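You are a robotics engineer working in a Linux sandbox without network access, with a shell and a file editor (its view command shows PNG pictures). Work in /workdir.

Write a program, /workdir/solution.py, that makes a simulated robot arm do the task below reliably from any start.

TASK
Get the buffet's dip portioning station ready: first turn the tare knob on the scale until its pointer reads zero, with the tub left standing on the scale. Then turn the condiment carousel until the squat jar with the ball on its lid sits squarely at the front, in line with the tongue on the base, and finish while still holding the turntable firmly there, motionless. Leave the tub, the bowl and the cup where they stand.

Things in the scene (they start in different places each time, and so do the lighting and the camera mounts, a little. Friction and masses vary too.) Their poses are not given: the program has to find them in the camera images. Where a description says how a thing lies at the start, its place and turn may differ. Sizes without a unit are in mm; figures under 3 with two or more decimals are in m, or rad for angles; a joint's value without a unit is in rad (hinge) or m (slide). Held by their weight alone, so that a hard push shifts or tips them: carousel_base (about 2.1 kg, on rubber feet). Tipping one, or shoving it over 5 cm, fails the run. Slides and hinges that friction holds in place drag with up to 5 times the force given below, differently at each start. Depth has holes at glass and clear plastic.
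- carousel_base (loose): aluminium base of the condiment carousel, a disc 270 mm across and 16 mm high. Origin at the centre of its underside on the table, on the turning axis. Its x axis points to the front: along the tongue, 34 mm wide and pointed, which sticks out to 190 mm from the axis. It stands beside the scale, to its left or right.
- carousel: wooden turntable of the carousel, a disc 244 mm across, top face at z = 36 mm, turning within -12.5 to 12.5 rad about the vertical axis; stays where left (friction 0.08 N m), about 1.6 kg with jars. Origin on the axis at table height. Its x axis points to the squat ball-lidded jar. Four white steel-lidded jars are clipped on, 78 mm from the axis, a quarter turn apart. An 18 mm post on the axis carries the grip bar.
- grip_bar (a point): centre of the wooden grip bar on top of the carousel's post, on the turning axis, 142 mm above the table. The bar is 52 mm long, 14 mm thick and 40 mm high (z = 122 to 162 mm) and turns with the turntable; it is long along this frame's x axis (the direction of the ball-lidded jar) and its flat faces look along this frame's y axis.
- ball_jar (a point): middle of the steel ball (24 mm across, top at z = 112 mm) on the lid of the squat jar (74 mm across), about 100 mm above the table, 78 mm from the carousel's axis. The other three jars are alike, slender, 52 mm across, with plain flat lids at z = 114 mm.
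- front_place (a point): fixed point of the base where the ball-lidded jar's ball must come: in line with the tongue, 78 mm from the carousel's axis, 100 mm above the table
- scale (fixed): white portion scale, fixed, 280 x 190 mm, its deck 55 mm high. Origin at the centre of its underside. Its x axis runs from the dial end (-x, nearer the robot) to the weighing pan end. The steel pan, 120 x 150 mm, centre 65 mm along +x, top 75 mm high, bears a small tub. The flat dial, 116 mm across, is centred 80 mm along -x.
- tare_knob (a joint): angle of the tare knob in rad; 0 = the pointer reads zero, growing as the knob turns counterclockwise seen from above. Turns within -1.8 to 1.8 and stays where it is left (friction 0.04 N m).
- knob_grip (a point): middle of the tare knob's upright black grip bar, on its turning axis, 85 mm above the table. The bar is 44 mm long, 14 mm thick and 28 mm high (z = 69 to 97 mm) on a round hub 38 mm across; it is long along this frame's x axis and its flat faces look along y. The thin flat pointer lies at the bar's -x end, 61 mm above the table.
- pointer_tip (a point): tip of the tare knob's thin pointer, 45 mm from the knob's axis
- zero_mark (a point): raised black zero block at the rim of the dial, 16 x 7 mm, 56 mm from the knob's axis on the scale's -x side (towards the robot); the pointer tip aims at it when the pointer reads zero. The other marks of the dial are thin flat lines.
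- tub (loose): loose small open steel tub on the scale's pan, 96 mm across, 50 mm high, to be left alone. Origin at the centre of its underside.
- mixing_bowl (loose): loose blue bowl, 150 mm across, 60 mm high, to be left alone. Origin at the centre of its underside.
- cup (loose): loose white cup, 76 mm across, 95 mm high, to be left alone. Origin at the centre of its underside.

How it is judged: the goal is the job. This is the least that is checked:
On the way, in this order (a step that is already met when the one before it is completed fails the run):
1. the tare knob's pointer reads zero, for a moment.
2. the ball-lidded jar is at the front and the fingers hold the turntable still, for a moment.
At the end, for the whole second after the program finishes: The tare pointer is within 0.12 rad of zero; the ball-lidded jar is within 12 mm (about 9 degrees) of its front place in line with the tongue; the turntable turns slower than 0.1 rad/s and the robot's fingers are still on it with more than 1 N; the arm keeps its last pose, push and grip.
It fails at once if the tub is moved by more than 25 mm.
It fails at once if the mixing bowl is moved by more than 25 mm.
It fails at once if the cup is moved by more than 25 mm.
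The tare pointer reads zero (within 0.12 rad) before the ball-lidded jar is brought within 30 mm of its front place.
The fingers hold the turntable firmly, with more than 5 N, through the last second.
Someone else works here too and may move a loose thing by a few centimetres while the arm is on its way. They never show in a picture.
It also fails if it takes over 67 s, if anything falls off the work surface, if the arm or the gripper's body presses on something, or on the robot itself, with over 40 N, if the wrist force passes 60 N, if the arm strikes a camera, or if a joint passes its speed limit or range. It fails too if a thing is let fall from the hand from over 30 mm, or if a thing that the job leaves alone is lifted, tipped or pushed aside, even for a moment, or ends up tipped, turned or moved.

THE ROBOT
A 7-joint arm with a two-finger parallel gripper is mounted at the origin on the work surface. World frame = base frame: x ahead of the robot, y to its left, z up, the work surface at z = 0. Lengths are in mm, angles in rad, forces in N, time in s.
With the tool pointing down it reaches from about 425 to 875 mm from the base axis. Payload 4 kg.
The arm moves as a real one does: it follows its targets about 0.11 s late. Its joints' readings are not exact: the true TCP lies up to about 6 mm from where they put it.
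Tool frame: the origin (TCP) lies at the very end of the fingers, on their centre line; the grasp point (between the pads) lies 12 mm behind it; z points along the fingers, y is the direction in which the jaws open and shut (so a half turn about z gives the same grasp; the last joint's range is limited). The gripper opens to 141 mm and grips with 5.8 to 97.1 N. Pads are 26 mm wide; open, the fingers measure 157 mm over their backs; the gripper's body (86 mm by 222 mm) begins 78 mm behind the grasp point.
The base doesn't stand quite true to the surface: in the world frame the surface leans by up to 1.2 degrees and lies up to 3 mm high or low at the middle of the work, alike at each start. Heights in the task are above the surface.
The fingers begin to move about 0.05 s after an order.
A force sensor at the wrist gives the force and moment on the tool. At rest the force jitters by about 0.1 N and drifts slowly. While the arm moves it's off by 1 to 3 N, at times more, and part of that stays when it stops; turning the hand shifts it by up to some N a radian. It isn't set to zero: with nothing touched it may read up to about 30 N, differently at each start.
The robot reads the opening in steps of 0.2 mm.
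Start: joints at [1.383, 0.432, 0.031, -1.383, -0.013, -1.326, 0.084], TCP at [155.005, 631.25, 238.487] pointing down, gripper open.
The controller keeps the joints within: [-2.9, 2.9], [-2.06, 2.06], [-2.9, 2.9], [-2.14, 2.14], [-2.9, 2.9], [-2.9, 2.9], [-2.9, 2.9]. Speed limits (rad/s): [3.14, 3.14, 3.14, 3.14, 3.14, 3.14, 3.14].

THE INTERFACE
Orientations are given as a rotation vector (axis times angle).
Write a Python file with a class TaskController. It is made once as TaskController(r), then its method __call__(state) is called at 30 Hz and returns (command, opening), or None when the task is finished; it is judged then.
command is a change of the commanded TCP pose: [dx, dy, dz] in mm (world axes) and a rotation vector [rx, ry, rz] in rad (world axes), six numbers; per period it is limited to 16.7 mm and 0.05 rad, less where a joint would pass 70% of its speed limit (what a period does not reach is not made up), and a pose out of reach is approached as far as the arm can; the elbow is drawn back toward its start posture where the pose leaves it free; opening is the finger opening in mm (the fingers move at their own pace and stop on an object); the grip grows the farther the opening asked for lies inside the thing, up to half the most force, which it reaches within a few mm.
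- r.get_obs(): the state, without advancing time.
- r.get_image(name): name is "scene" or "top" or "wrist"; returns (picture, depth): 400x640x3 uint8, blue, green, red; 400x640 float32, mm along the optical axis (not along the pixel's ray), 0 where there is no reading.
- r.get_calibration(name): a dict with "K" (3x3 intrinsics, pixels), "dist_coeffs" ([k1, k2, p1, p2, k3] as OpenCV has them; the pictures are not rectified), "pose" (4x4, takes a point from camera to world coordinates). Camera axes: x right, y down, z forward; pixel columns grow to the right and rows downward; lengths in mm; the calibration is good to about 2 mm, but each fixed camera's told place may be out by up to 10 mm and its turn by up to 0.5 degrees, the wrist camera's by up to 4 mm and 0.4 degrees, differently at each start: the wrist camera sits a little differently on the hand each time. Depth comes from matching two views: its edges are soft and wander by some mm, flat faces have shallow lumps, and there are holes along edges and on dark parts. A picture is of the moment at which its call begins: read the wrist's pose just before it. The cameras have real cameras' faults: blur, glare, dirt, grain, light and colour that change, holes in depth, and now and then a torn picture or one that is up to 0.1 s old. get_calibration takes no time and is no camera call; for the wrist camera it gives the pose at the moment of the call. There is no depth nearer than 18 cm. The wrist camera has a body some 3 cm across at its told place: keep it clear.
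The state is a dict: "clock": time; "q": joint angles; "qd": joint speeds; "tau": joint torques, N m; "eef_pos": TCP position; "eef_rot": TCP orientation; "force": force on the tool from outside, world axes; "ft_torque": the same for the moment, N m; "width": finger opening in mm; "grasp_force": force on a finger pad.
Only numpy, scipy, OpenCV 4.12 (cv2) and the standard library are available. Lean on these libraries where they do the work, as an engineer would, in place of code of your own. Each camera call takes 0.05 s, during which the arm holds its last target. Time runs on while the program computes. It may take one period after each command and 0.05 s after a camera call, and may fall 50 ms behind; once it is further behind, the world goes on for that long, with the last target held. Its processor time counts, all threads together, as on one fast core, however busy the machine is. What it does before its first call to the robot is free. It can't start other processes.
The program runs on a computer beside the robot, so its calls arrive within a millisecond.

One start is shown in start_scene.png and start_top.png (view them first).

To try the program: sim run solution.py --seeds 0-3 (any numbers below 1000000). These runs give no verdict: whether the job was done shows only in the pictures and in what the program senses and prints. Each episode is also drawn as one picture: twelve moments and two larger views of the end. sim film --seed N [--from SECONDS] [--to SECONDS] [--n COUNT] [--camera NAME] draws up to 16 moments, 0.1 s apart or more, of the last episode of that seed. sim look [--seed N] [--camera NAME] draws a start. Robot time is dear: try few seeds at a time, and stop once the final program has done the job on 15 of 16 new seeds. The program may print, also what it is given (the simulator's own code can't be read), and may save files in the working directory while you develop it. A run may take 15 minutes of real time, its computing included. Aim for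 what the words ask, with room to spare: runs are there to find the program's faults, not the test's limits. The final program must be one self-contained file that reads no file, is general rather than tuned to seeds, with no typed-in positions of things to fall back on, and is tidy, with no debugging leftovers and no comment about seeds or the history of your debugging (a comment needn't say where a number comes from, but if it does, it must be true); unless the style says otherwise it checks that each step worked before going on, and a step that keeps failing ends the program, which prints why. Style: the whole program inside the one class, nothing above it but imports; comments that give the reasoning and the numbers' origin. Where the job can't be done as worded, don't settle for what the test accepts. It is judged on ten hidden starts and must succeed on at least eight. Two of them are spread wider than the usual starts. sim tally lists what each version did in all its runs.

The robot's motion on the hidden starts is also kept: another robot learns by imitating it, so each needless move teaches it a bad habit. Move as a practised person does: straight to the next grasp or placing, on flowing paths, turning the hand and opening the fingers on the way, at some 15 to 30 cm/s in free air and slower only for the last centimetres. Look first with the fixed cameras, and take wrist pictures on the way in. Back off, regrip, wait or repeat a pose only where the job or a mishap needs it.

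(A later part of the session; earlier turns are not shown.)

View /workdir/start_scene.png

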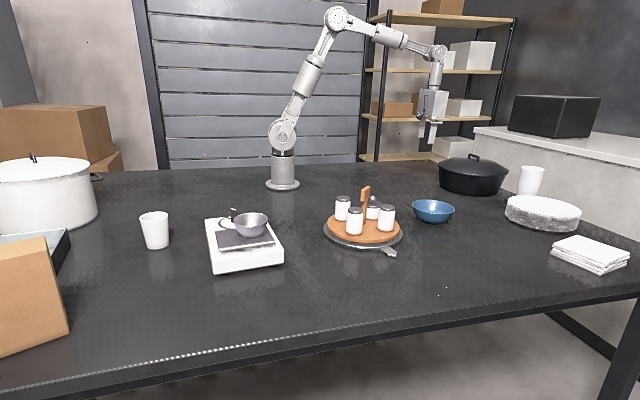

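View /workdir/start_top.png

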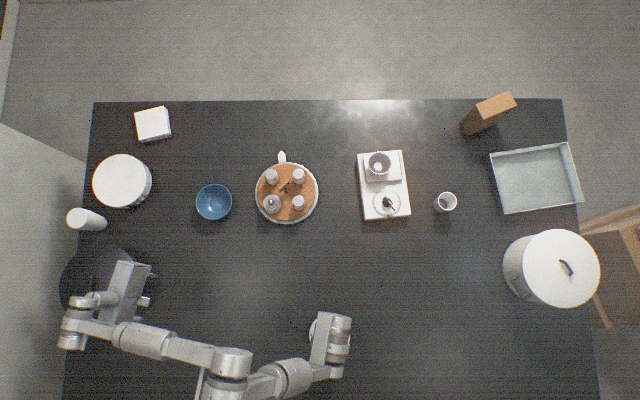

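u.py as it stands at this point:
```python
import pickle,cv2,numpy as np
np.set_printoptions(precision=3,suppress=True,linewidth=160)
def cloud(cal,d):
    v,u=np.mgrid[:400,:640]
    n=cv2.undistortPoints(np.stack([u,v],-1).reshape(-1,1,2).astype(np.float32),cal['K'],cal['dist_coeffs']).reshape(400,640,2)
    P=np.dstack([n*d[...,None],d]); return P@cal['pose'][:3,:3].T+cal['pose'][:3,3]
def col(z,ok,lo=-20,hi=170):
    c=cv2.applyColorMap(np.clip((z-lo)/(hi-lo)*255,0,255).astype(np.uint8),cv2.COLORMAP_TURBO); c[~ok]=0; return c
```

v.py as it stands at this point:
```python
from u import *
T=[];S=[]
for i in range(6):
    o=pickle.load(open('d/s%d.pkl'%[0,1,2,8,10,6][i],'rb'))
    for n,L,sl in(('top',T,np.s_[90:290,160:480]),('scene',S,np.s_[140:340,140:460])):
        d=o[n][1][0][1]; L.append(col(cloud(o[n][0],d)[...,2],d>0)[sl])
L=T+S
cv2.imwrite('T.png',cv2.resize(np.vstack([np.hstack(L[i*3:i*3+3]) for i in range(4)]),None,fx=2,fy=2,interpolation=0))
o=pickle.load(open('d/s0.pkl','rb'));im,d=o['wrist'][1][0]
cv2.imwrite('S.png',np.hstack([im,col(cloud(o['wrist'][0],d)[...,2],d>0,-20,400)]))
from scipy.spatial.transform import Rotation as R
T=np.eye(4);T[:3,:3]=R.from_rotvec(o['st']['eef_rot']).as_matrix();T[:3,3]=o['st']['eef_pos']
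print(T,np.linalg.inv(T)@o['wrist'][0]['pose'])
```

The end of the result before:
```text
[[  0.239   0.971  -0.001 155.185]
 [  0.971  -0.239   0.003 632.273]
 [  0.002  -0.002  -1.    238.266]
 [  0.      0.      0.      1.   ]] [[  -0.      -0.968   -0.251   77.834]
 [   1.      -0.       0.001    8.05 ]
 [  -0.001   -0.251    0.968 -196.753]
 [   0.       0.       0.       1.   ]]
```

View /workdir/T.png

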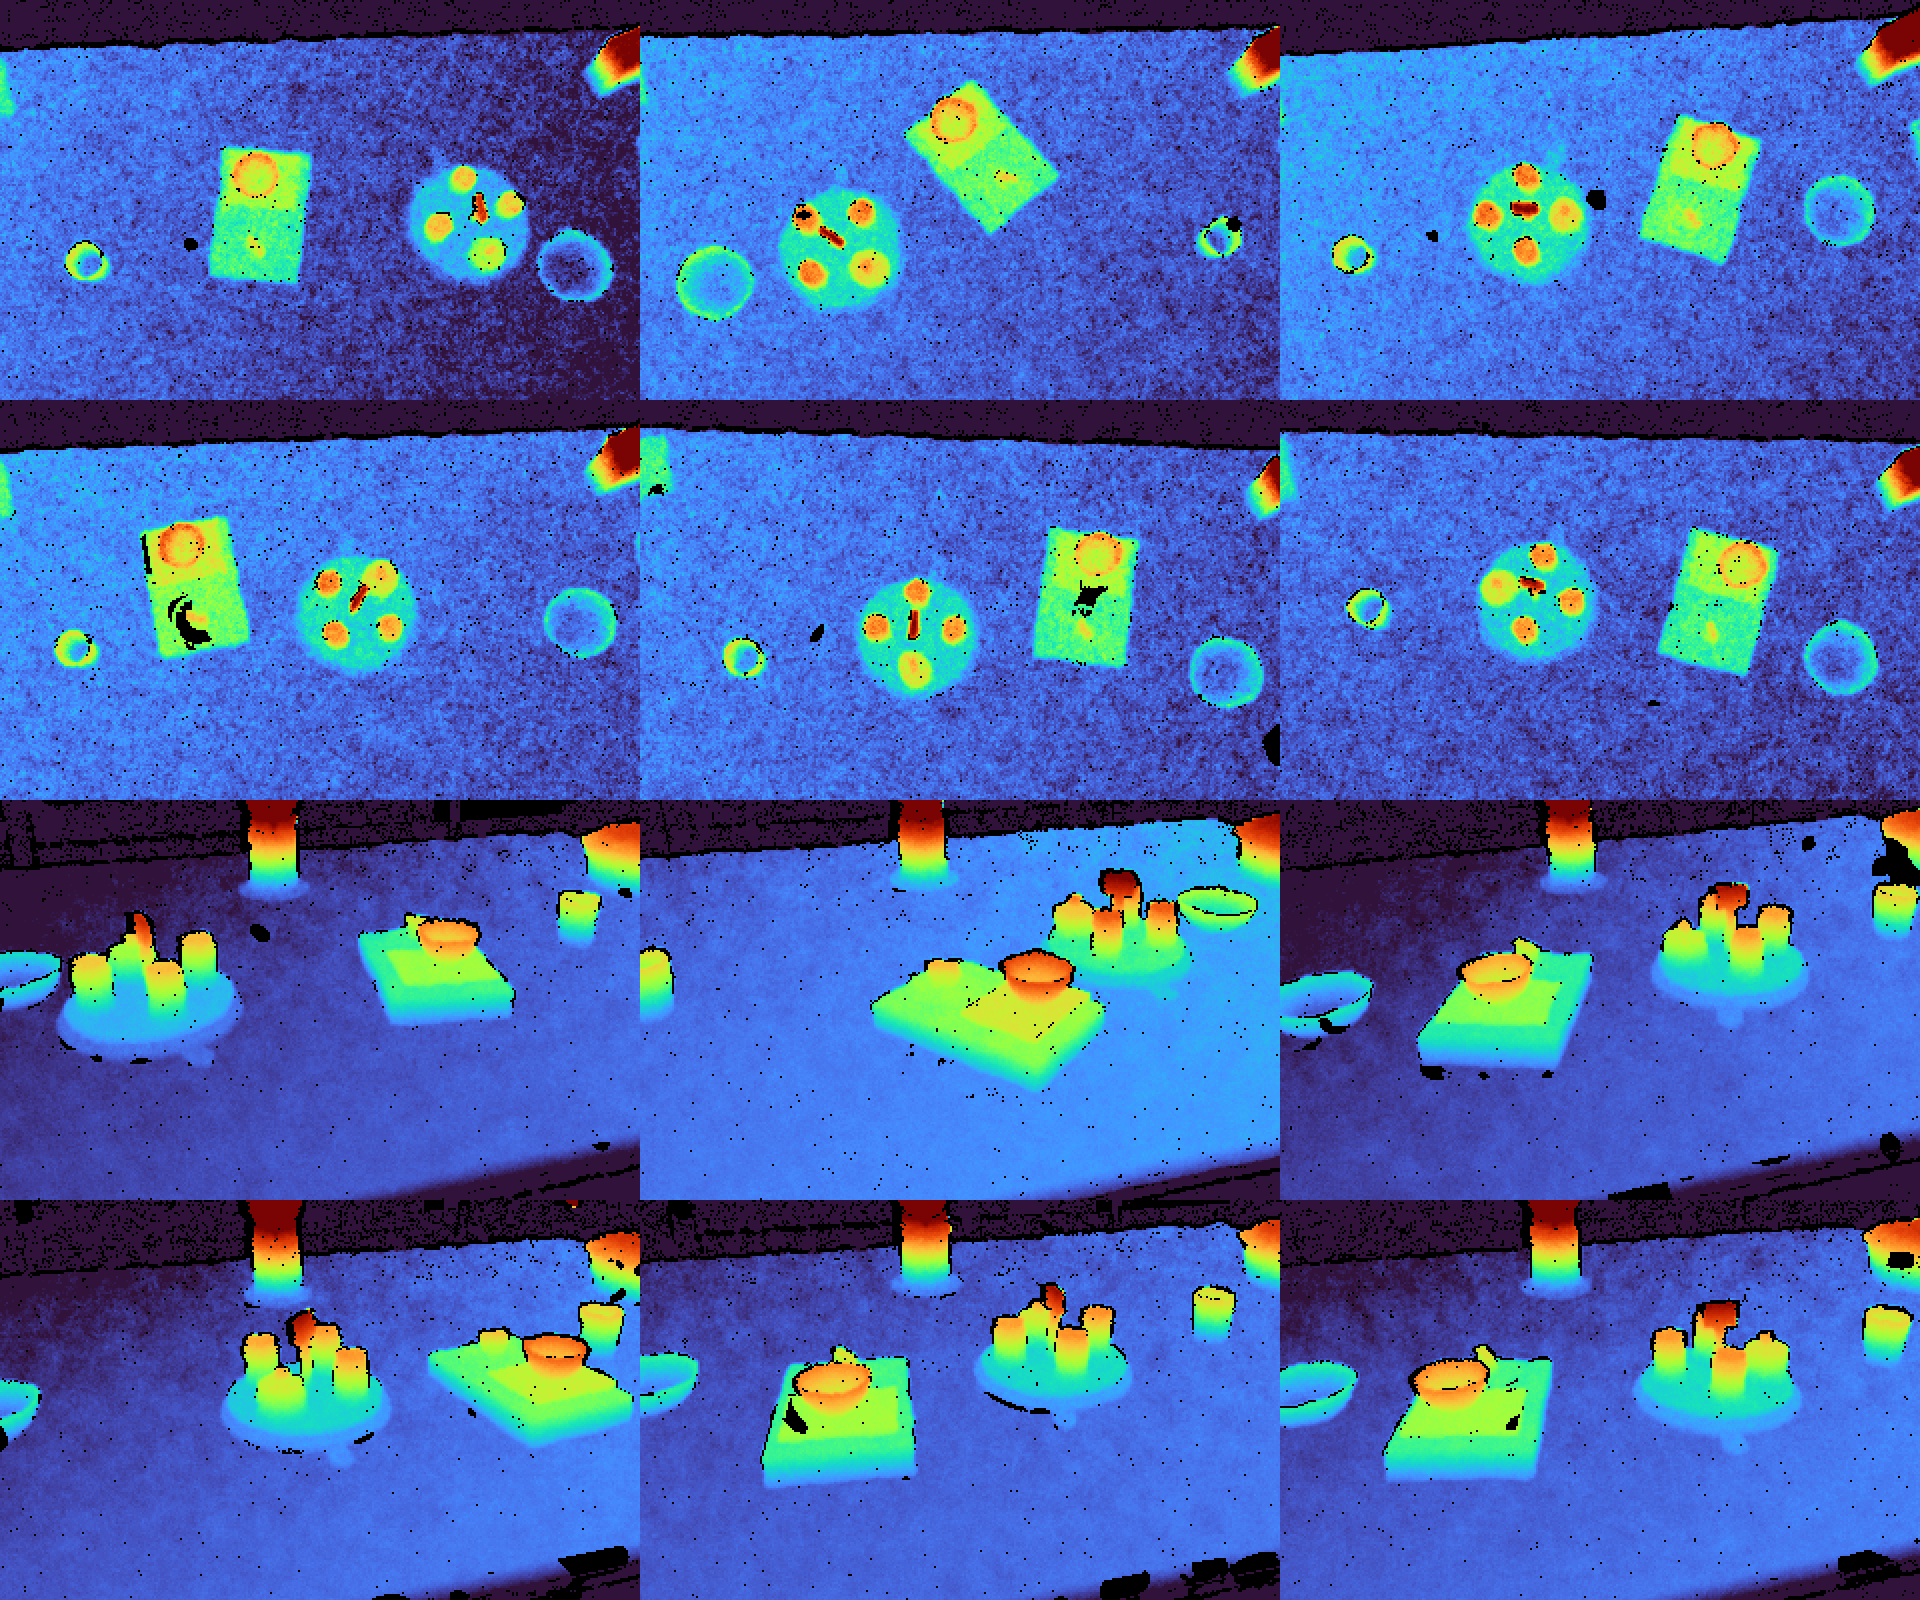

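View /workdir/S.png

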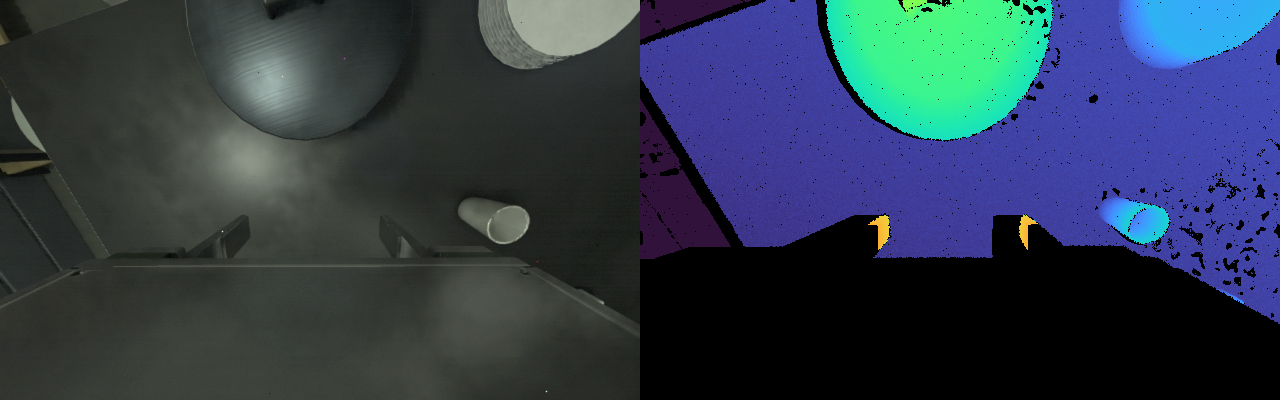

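```bash
cd /workdir; cat > v.py <<'E'
from u import *
from scipy.spatial.transform import Rotation as R
L=[]
for i in range(12):
    o=pickle.load(open('d/s%d.pkl'%i,'rb'))
    T=np.eye(4);T[:3,:3]=R.from_rotvec(o['st']['eef_rot']).as_matrix();T[:3,3]=o['st']['eef_pos']
    cal=dict(o['wrist'][0]);cal['pose']=np.linalg.inv(T)@cal['pose']
    for k in range(2):
        im,d=o['wrist'][1][k]
        P=cloud(cal,d)[d>0]
        s=''
        for sg in(-1,1):
            Q=P[(abs(P[:,0])<30)&(abs(P[:,1]-sg*70)<20)&(P[:,2]<15)]
            s+=' n%d y %.1f x %s z %s'%(len(Q),np.median(Q[:,1]),np.percentile(Q[:,0],[3,50,97]).round(1),np.percentile(Q[:,2],[3,97]).round(1))
        print(i,s)
    if i<4: L.append(cv2.resize(np.vstack([cv2.convertScaleAbs(im,alpha=2)[200:265,200:430],col(cloud(cal,d)[...,2],d>0,-40,20)[200:265,200:430]]),None,fx=4,fy=4,interpolation=0))
    for n in('top','scene'):
        d=o[n][1][0][1];P=cloud(o[n][0],d)[d>0];P=P[(P[:,0]>250)&(P[:,0]<950)&(abs(P[:,1])<600)&(abs(P[:,2])<40)]
        A=np.c_[P[:,:2]-[600,0],np.ones(len(P))];m=np.ones(len(P),bool)
        for t in(15,10,8,8):
            c=np.linalg.lstsq(A[m],P[m,2],rcond=None)[0];m=abs(A@c-P[:,2])<t
        print('    ',n,np.degrees(c[:2]),c[2].round(1),np.std((A@c-P[:,2])[m]).round(1))
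cv2.imwrite('S.png',np.vstack([np.hstack(L[:2]),np.hstack(L[2:])]))
E
python3 v.py
```

View /workdir/S.png

```text
0  n351 y -73.0 x [-15.    1.1  10. ] z [-29.8   0.5] n268 y 67.5 x [-13.1   1.4  10.1] z [-29.8  -4. ]
0  n357 y -72.9 x [-14.5   0.2  10. ] z [-29.9  -1.2] n271 y 67.5 x [-13.2   1.7  10.2] z [-30.   -4.5]
     top [0.547 1.136] -4.5 4.1
     scene [0.727 0.989] -4.4 1.7
1  n325 y -69.0 x [-14.8   0.3   9.6] z [-30.4  -0.7] n303 y 71.4 x [-14.1   1.1   9.9] z [-30.1  -4.4]
1  n331 y -69.1 x [-15.2   0.2   9.6] z [-30.4   0.7] n305 y 71.3 x [-14.1   1.3   9.8] z [-30.   -3.1]
     top [0.592 0.855] 4.5 4.0
     scene [0.323 1.09 ] 13.9 1.7
2  n364 y -69.4 x [-15.1   0.1   9.3] z [-30.7  -0.2] n311 y 71.2 x [-15.5  -0.2   9. ] z [-31.   -3.1]
2  n366 y -69.5 x [-15.5   0.2   9.5] z [-31.3  -0.8] n308 y 70.9 x [-14.8   0.1   8.8] z [-31.8  -3.3]
     top [0.891 0.815] 7.5 4.1
     scene [0.735 1.229] -2.1 1.8
3  n324 y -69.2 x [-8.8  6.3 15. ] z [-28.9   2. ] n298 y 71.0 x [-8.5  6.4 14.2] z [-29.3  -1.5]
3  n240 y -69.5 x [-8.6  9.9 14.9] z [-29.    3.9] n302 y 71.0 x [-8.4  6.1 14.2] z [-29.5  -1. ]
     top [0.658 0.781] -8.3 4.1
     scene [0.483 0.556] 3.3 1.8
4  n314 y -69.9 x [-12.4   2.   12.3] z [-29.8  -4.3] n248 y 70.3 x [-11.4   3.4  12.3] z [-30.1  -3.1]
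4  n313 y -70.0 x [-12.3   2.4  12.2] z [-30.1   0.2] n258 y 70.2 x [-11.6   2.9  12.4] z [-30.7  -3.8]
     top [0.591 0.418] 3.8 4.1
     scene [0.806 0.578] -4.4 1.8
5  n359 y -70.2 x [-11.6   2.8  12.1] z [-29.8   1.8] n307 y 70.3 x [-10.3   3.5  12.9] z [-29.6  -0.2]
5  n375 y -70.2 x [-11.9   2.8  12.1] z [-29.2  -0.6] n297 y 70.3 x [-10.4   3.7  12.8] z [-29.1  -0.4]
     top [0.518 0.779] -6.1 4.1
     scene [0.377 0.807] 10.3 1.7
6  n307 y -68.8 x [-12.1   1.8  11.8] z [-30.9  -4. ] n273 y 71.1 x [-11.7   3.2  11.7] z [-30.4  -5.6]
6  n313 y -68.9 x [-12.4   1.5  11.9] z [-31.1  -5.5] n263 y 71.2 x [-11.6   2.4  11.5] z [-30.   -5.2]
     top [0.753 0.388] -0.2 4.1
     scene [0.882 0.831] 1.4 1.8
7  n358 y -71.4 x [-12.7   0.8  11. ] z [-31.3  -0.8] n280 y 68.9 x [-12.7   2.4  10.8] z [-31.2  -6. ]
7  n354 y -71.2 x [-12.5   1.3  10.9] z [-31.2  -2.2] n288 y 68.9 x [-13.    1.7  10.7] z [-31.1  -4.7]
     top [0.687 0.764] 3.2 4.1
     scene [0.976 0.404] -8.1 1.7
8  n331 y -68.6 x [-12.1   2.3  12.1] z [-30.9  -1.3] n295 y 72.1 x [-11.8   2.8  12.3] z [-30.2  -3. ]
8  n331 y -68.5 x [-12.7   2.4  11.9] z [-31.1  -1.8] n291 y 72.1 x [-11.4   3.6  12.1] z [-30.4  -2.8]
     top [0.766 0.717] 6.9 4.1
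     scene [0.865 1.14 ] 1.2 1.7
9  n350 y -71.2 x [-13.1   2.   11.1] z [-29.9  -2.5] n272 y 69.1 x [-11.2   2.9  11.8] z [-30.7  -3.7]
9  n337 y -71.1 x [-11.8   2.7  11. ] z [-29.9  -1.2] n278 y 69.2 x [-11.7   3.1  11.7] z [-30.8  -4.1]
     top [1.039 0.73 ] 0.6 4.1
     scene [0.392 0.876] 5.4 1.7
10  n380 y -68.9 x [-18.6  -0.5   8.7] z [-30.2   3.4] n305 y 71.6 x [-14.7   1.1   8.6] z [-31.   -2.5]
10  n366 y -69.0 x [-15.3   0.2   8.8] z [-30.5   1.5] n313 y 71.6 x [-15.    0.6   8.4] z [-30.6  -1.6]
     top [0.342 0.656] 3.5 4.1
     scene [0.476 0.642] 2.0 1.7
11  n381 y -72.9 x [-15.2   0.4   9.4] z [-30.1   0.6] n306 y 67.5 x [-13.4   2.1   9.5] z [-29.7  -0.9]
11  n375 y -72.9 x [-14.4   0.2   9.4] z [-30.3   1.2] n301 y 67.5 x [-13.8   1.9   9.8] z [-30.1  -1.4]
     top [0.638 1.079] -7.3 4.1
     scene [0.952 0.942] -1.2 1.7
```

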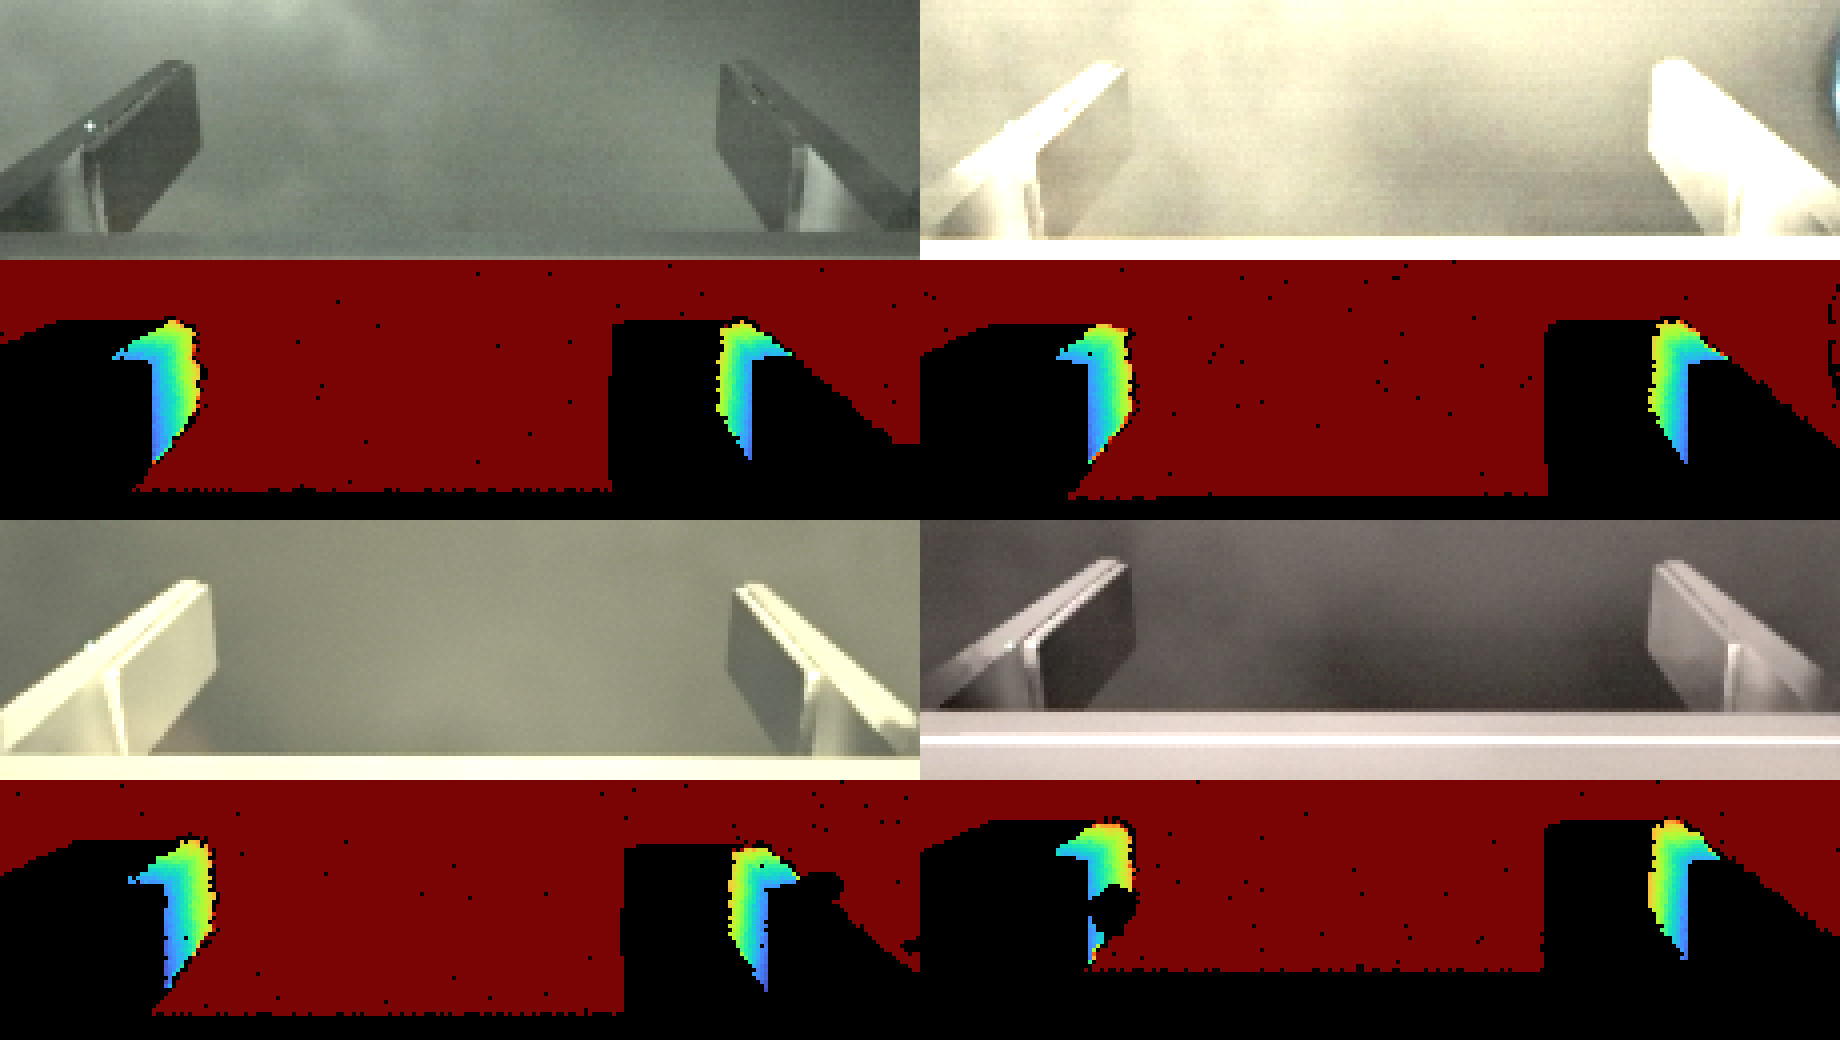

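```bash
cd /workdir; cat > proto.py <<'E'
import numpy as np, cv2
from scipy.optimize import least_squares
from scipy.spatial.transform import Rotation
from scipy import ndimage

class P:
    def __init__(s): s.rays={}; s.to_table=np.eye(4)
    def cloud(s,name,cal,depth,step=1):
        if name not in s.rays:
            uv=np.dstack(np.meshgrid(np.arange(640.),np.arange(400.)))
            n=cv2.undistortPoints(uv.reshape(-1,1,2),cal['K'],cal['dist_coeffs']).reshape(400,640,2)
            s.rays[name]=np.dstack([n,np.ones((400,640))]).astype(np.float32)
        d=depth[::step,::step]; ok=d>0
        T=s.to_table@cal['pose']
        return (s.rays[name][::step,::step][ok]*d[ok,None])@T[:3,:3].T+T[:3,3]
    @staticmethod
    def plane(p):
        p=p[(np.abs(p[:,2])<45)&(p[:,0]>200)&(np.hypot(p[:,0],p[:,1])<950)]
        p=p[::len(p)//3000+1]
        A=np.c_[p[:,:2],np.ones(len(p))]
        c=np.array([0,0,np.median(p[:,2])])
        for tol in(20,12,8,6):
            m=np.abs(A@c-p[:,2])<tol
            c=np.linalg.lstsq(A[m],p[m,2],rcond=None)[0]
        return c
    @staticmethod
    def local(p,pose):
        c,s=np.cos(pose[2]),np.sin(pose[2]);x,y=p[...,0]-pose[0],p[...,1]-pose[1]
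        return c*x+s*y,c*y-s*x
    # x, y, half length (radius), half width (0: round), bottom, top
    SCALE=np.array([[0,0,140,95,0,55],[65,0,60,75,55,75]],float)
    CAR=np.array([[0,0,135,0,0,16],[0,0,122,0,16,36],[78,0,37,0,36,88],[78,0,10,0,88,110],[-78,0,26,0,36,114],[0,78,26,0,36,114],[0,-78,26,0,36,114],[0,0,26,7,122,162]],float)
    def dist(s,model,p,pose):
        x,y=s.local(p,pose); best=np.inf
        for cx,cy,a,b,z0,z1 in model:
            side=np.maximum(abs(x-cx)-a,abs(y-cy)-b) if b else np.hypot(x-cx,y-cy)-a
            up=np.maximum(p[:,2]-z1,z0-p[:,2]) if z0>100 else p[:,2]-z1
            best=np.minimum(best,np.hypot(np.maximum(side,0),np.maximum(up,0))+np.minimum(np.maximum(side,up),0))
        return best
    def find(s,model,p):
        cell=6.; x0,y0,nx,ny=150,-800,150,267
        i=((p[:,:2]-[x0,y0])/cell+.5).astype(int); ok=(i>=0).all(1)&(i<[nx,ny]).all(1)&(p[:,2]>-25)&(p[:,2]<200)
        k=i[ok,0]*ny+i[ok,1]
        n=np.bincount(k,minlength=nx*ny).reshape(nx,ny); h=np.bincount(k,p[ok,2],nx*ny).reshape(nx,ny)/np.maximum(n,1)
        h=h[tuple(ndimage.distance_transform_edt(n==0,return_distances=False,return_indices=True))].astype(np.float32)
        s.h=h
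        g=np.stack(np.mgrid[-30:31,-30:31],-1)*cell
        best=(np.inf,)
        for a in np.radians(np.arange(0,360,10)):
            x,y=s.local(g,(0,0,a)); t=np.zeros(x.shape,np.float32); m=np.zeros(x.shape,bool)
            for cx,cy,l,b,z0,z1 in model:
                side=np.maximum(abs(x-cx)-l,abs(y-cy)-b) if b else np.hypot(x-cx,y-cy)-l
                t[side<0]=z1; m|=side<20
            r=cv2.matchTemplate(h,t,cv2.TM_SQDIFF,mask=m.astype(np.float32))/m.sum()
            v,_,(j,i),_=cv2.minMaxLoc(r)
            if v<best[0]: best=(v,np.array([x0+(i+30)*cell,y0+(j+30)*cell,a]))
        return best[1],np.sqrt(best[0])
    def fit(s,model,p,pose,soft=2.):
        p=p[(p[:,2]>20)&(np.hypot(*(p[:,:2]-pose[:2]).T)<200)]
        p=p[s.dist(model,p,pose)<20]
        p=p[::len(p)//2000+1]
        r=least_squares(lambda v:s.dist(model,p,v),pose,loss='cauchy',f_scale=soft,x_scale=[1,1,.01],max_nfev=15,xtol=1e-4,ftol=1e-4)
        return r.x,np.mean(abs(r.fun)<2*soft),len(p)
E
cat > v.py <<'E'
from u import *
from proto import P
import time
L=[]
for i in range(12):
    o=pickle.load(open('d/s%d.pkl'%i,'rb')); s=P()
    cl={}
    for n in('top','scene'):
        p=s.cloud(n,o[n][0],o[n][1][0][1]);c=s.plane(p);p[:,2]-=p[:,:2]@c[:2]+c[2];cl[n]=p
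    for m in(s.SCALE,s.CAR):
        t=time.time();a,e=s.find(m,cl['top']);t1=time.time();b=s.fit(m,cl['top'],a,4);t2=time.time()
        print(i,a,round(e,1),b,s.fit(m,cl['scene'],b[0]),'%.3f %.3f'%(t1-t,t2-t1))
E
OMP_NUM_THREADS=1 python3 v.py
```

```text
0 [576.    160.      6.109] 14.6 (array([574.982, 161.708,   6.148]), np.float64(0.8299473288186606), 1329) (array([582.761, 142.766,   6.15 ]), np.float64(0.8165374677002584), 1161) 0.217 0.031
0 [ 546.    -284.       3.316] 18.4 (array([ 542.828, -282.074,    3.409]), np.float64(0.872991583779648), 1307) (array([ 551.011, -300.149,    3.411]), np.float64(0.9045893719806763), 1656) 0.313 0.055
1 [708.    -32.      0.698] 15.4 (array([702.198, -35.211,   0.683]), np.float64(0.8471014492753624), 1380) (array([691.487, -36.288,   0.687]), np.float64(0.8653846153846154), 1352) 0.213 0.018
1 [510.    256.      4.014] 15.1 (array([509.954, 256.566,   4.049]), np.float64(0.9025454545454545), 1375) (array([500.182, 257.052,   4.045]), np.float64(0.7996406109613656), 1113) 0.225 0.033
2 [ 630.    -206.       5.934] 15.1 (array([ 624.663, -203.654,    5.905]), np.float64(0.8278195488721805), 1330) (array([ 607.688, -200.837,    5.899]), np.float64(0.8743315508021391), 1496) 0.197 0.020
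2 [582.    166.      4.712] 18.4 (array([580.382, 163.362,   4.667]), np.float64(0.8823975720789075), 1318) (array([565.716, 166.943,   4.657]), np.float64(0.8273716951788491), 1286) 0.219 0.031
3 [690.    94.     5.76] 15.3 (array([690.28 ,  93.788,   5.719]), np.float64(0.8), 1320) (array([686.229,  89.665,   5.736]), np.float64(0.8521923620933521), 1414) 0.195 0.021
3 [ 546.    -326.       4.538] 18.1 (array([ 542.997, -322.783,    4.598]), np.float64(0.8864824495892457), 1339) (array([ 546.503, -324.849,    4.616]), np.float64(0.8929593589009731), 1747) 0.246 0.030
4 [600.    226.      5.934] 15.1 (array([597.748, 226.044,   5.884]), np.float64(0.8377192982456141), 1368) (array([593.676, 234.19 ,   5.876]), np.float64(0.834280303030303), 1056) 0.227 0.022
4 [ 576.    -158.       2.094] 15.7 (array([ 575.972, -159.808,    2.093]), np.float64(0.8879508825786646), 1303) (array([ 572.331, -150.762,    2.105]), np.float64(0.8670634920634921), 1512) 0.217 0.028
5 [ 678.    -170.       0.175] 15.1 (array([ 675.936, -168.228,    0.147]), np.float64(0.7965335342878673), 1327) (array([ 677.383, -167.689,    0.148]), np.float64(0.8573903002309469), 1732) 0.187 0.019
5 [540.    226.      4.014] 16.1 (array([540.154, 221.069,   3.966]), np.float64(0.8970476911430735), 1321) (array([540.244, 220.066,   3.976]), np.float64(0.8289473684210527), 1216) 0.236 0.030
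6 [ 612.    -242.       6.109] 16.4 (array([ 612.326, -242.576,    6.042]), np.float64(0.8522895125553914), 1354) (array([ 612.189, -238.124,    6.016]), np.float64(0.8535071384233396), 1611) 0.190 0.017
6 [612.    142.      1.396] 16.4 (array([607.544, 141.196,   1.365]), np.float64(0.8954198473282443), 1310) (array([607.364, 144.111,   1.361]), np.float64(0.8565488565488566), 1443) 0.235 0.031
7 [ 594.    -188.       6.109] 16.6 (array([ 589.156, -188.973,    6.199]), np.float64(0.8366619115549215), 1402) (array([ 593.008, -180.326,    6.204]), np.float64(0.8452566096423018), 1286) 0.202 0.023
7 [516.    262.      2.793] 15.5 (array([512.859, 260.578,   2.795]), np.float64(0.8989010989010989), 1365) (array([515.669, 266.571,   2.784]), np.float64(0.80893536121673), 1052) 0.222 0.028
8 [660.    286.      0.175] 14.5 (array([659.864, 285.388,   0.172]), np.float64(0.8518518518518519), 1215) (array([641.779, 283.921,   0.173]), np.float64(0.8409869773817683), 1459) 0.200 0.019
8 [594.    -62.      5.585] 15.3 (array([591.392, -59.928,   5.601]), np.float64(0.8612403100775193), 1290) (array([574.638, -60.044,   5.607]), np.float64(0.8762475049900199), 1503) 0.226 0.030
9 [684.    142.      6.109] 15.7 (array([680.475, 140.363,   6.046]), np.float64(0.8297557364914878), 1351) (array([674.246, 147.012,   6.039]), np.float64(0.8690391459074733), 1405) 0.196 0.017
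9 [ 474.    -206.       2.967] 15.3 (array([ 472.723, -206.559,    2.955]), np.float64(0.8982683982683982), 1386) (array([ 465.259, -198.805,    2.939]), np.float64(0.872836719337848), 1329) 0.228 0.041
10 [ 612.    -230.       6.109] 16.0 (array([ 610.386, -230.244,    6.18 ]), np.float64(0.8275075987841946), 1316) (array([ 618.552, -239.009,    6.182]), np.float64(0.8651976668826961), 1543) 0.191 0.020
10 [516.    124.      3.142] 14.2 (array([514.884, 123.712,   3.158]), np.float64(0.8974358974358975), 1326) (array([520.385, 115.527,   3.171]), np.float64(0.8729150119142176), 1259) 0.225 0.027
11 [ 624.    -272.       0.349] 14.1 (array([ 621.953, -270.49 ,    0.354]), np.float64(0.8364174685418209), 1351) (array([ 617.56 , -262.992,    0.353]), np.float64(0.8545557441992077), 1767) 0.199 0.018
11 [630.   136.     1.92] 17.4 (array([625.884, 137.136,   1.933]), np.float64(0.8724082934609251), 1254) (array([623.643, 145.552,   1.951]), np.float64(0.8823114869626497), 1419) 0.205 0.028
```

```bash
cd /workdir; cat > v.py <<'E'
from u import *
from proto import P
L=[]
for i in range(12):
    o=pickle.load(open('d/s%d.pkl'%i,'rb')); s=P()
    cl={}
    for n in('top','scene'):
        p=s.cloud(n,o[n][0],o[n][1][0][1]);c=s.plane(p);p[:,2]-=p[:,:2]@c[:2]+c[2];cl[n]=p
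    a,e=s.find(s.CAR,cl['top']);b=s.fit(s.CAR,cl['top'],a,4)[0];b=s.fit(s.CAR,cl['scene'],b)[0];b=s.fit(s.CAR,cl['scene'],b)[0]
    p=cl['scene'];p=p[np.hypot(*(p[:,:2]-b[:2]).T)<230]
    im=np.zeros((470,470,3),np.uint8);c=col(p[:,2:],np.ones((len(p),1),bool),-5,20)
    for q,k in zip(p,c): cv2.circle(im,(int(235-(q[1]-b[1])),int(235-(q[0]-b[0]))),2,k[0].tolist(),-1)
    for r in(135,190):cv2.circle(im,(235,235),r,(255,255,255))
    L.append(im[:300])
cv2.imwrite('S.png',np.vstack([np.hstack(L[i*4:i*4+4]) for i in range(3)]))
E
OMP_NUM_THREADS=1 python3 v.py
```

View /workdir/S.png

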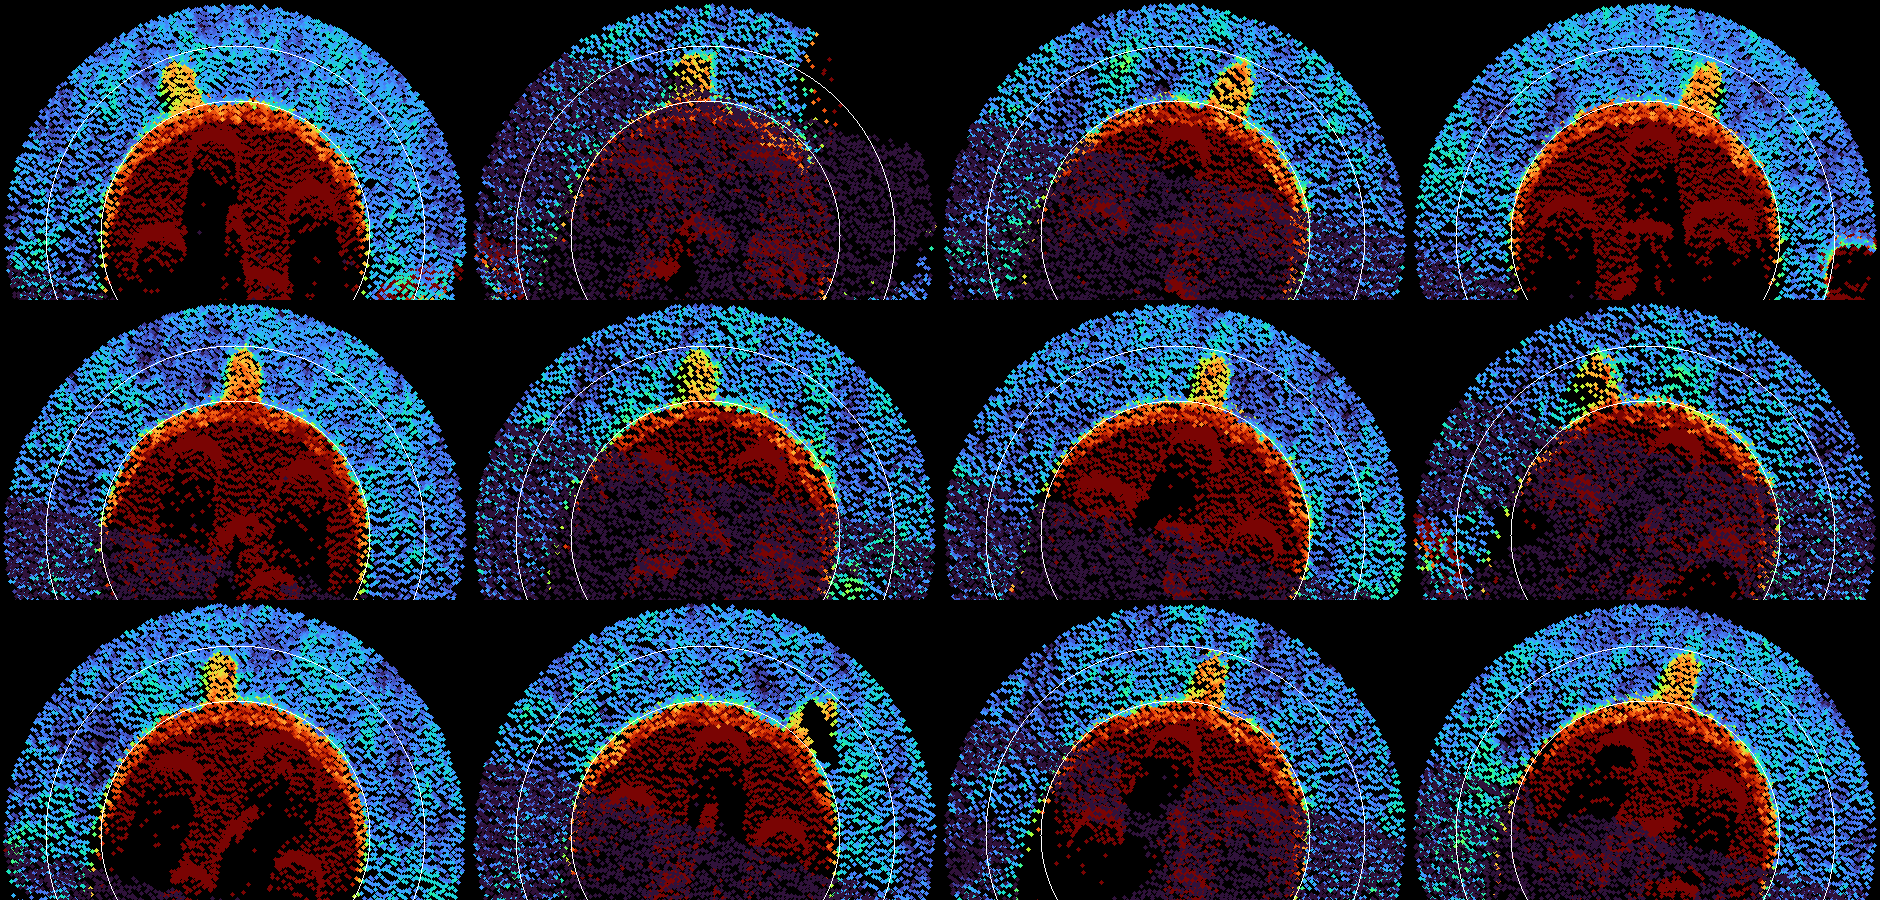

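```bash
cd /workdir; cat > probe.py <<'E'
import numpy as np
from scipy.spatial.transform import Rotation as R
np.set_printoptions(precision=3,suppress=True,linewidth=160)
class TaskController:
    def __init__(s,r): s.r=r; s.g=s.run()
    def __call__(s,st): s.st=st; return next(s.g,None)
    def rep(s,tag):
        st=s.st;M=R.from_rotvec(st['eef_rot']).as_matrix()
        print(tag,'%.2f'%st['clock'],st['eef_pos'],'yaw %.3f'%np.arctan2(M[1,0],M[0,0]),M[:2,2],st['q'],st['force'].round(1),st['width'])
    def mv(s,d,n,w=44):
        for i in range(n):
            k=(np.cos(np.pi*i/n)-np.cos(np.pi*(i+1)/n))/2
            yield np.array([d[0],d[1],d[2],0,0,d[3]])*k,w
            if w==44 and s.st['clock']<1.5 and i%3==0: print(s.st['clock'],s.st['width'])
        for i in range(8): yield np.zeros(6),w
        s.rep('')
    def run(s):
        s.rep('')
        yield from s.mv([365,-531,30,0],60)
        yield from s.mv([0,-100,0,1.2],45)
        for i in range(7): yield from s.mv([0,0,0,.12],8)
E
sim run probe.py --seeds 0
```

```text
seed 0: ran (9.07 s)
  peaks (forces smoothed over 0.04 s; joint_speed as a share of its limit): {'wrist_N': 2.44, 'joint_speed': 0.68}
  printed:
     0.00 [155.185 632.272 238.269] yaw 1.329 [-0.001  0.003] [ 1.38   0.433  0.034 -1.383 -0.013 -1.324  0.085] [  4.4   8.6 -14.5] 140.553
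    0.0333 140.553
    0.1333 133.79100000000003
    0.2333 120.589
    0.3333 106.421
    0.4333 92.253
    0.5333 78.08500000000001
    0.6333 63.917
    0.7333 49.749
    0.8333 44.758
    0.9333 44.114
    1.0333 43.953
    1.1333 43.953
    1.2333 43.953
    1.3333 43.953
    1.4333 43.953
     2.27 [519.116 101.434 269.015] yaw 1.331 [0.001 0.003] [ 0.513  0.245 -0.283 -1.597  0.073 -1.308 -1.112] [  4.1   8.7 -14.3] 43.953
     4.03 [519.912  -0.016 268.225] yaw 2.528 [-0.001 -0.   ] [ 0.19   0.196 -0.116 -1.644  0.023 -1.304 -2.458] [  3.3   8.6 -14.3] 43.953
     4.57 [519.556   2.752 268.473] yaw 2.653 [0. 0.] [ 0.176  0.19  -0.093 -1.649  0.018 -1.303 -2.573] [  3.7   8.3 -14.6] 43.953
     5.10 [519.499   1.066 268.455] yaw 2.770 [0. 0.] [ 0.157  0.187 -0.074 -1.653  0.014 -1.302 -2.689] [  3.4   8.3 -14.7] 43.953
     5.63 [519.491   0.973 268.448] yaw 2.890 [0. 0.] [ 0.142  0.184 -0.057 -1.655  0.011 -1.302 -2.806] [  3.4   8.2 -14.5] 43.953
     6.17 [519.479   0.02  268.491] yaw 3.008 [ 0. -0.] [-0.023  0.155  0.134 -1.687 -0.021 -1.301 -2.893] [  3.3   8.1 -14.4] 43.953
     6.70 [518.837  -3.245 268.093] yaw 3.070 [-0.002  0.002] [-0.474  0.101  0.633 -1.762 -0.059 -1.3   -2.898] [  3.7   7.9 -14.2] 43.953
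     7.23 [520.327  -0.965 268.495] yaw 3.131 [-0.001  0.003] [-0.937  0.065  1.155 -1.82  -0.058 -1.296 -2.898] [  3.3   8.4 -14.5] 43.953
     7.77 [520.732   2.837 268.606] yaw -3.068 [-0.001  0.004] [-1.333  0.069  1.631 -1.848 -0.067 -1.298 -2.899] [  3.2   7.8 -14.4] 43.953
seed 0 drawn, picture: /workdir/pics/film_13_0.png
1 run
```

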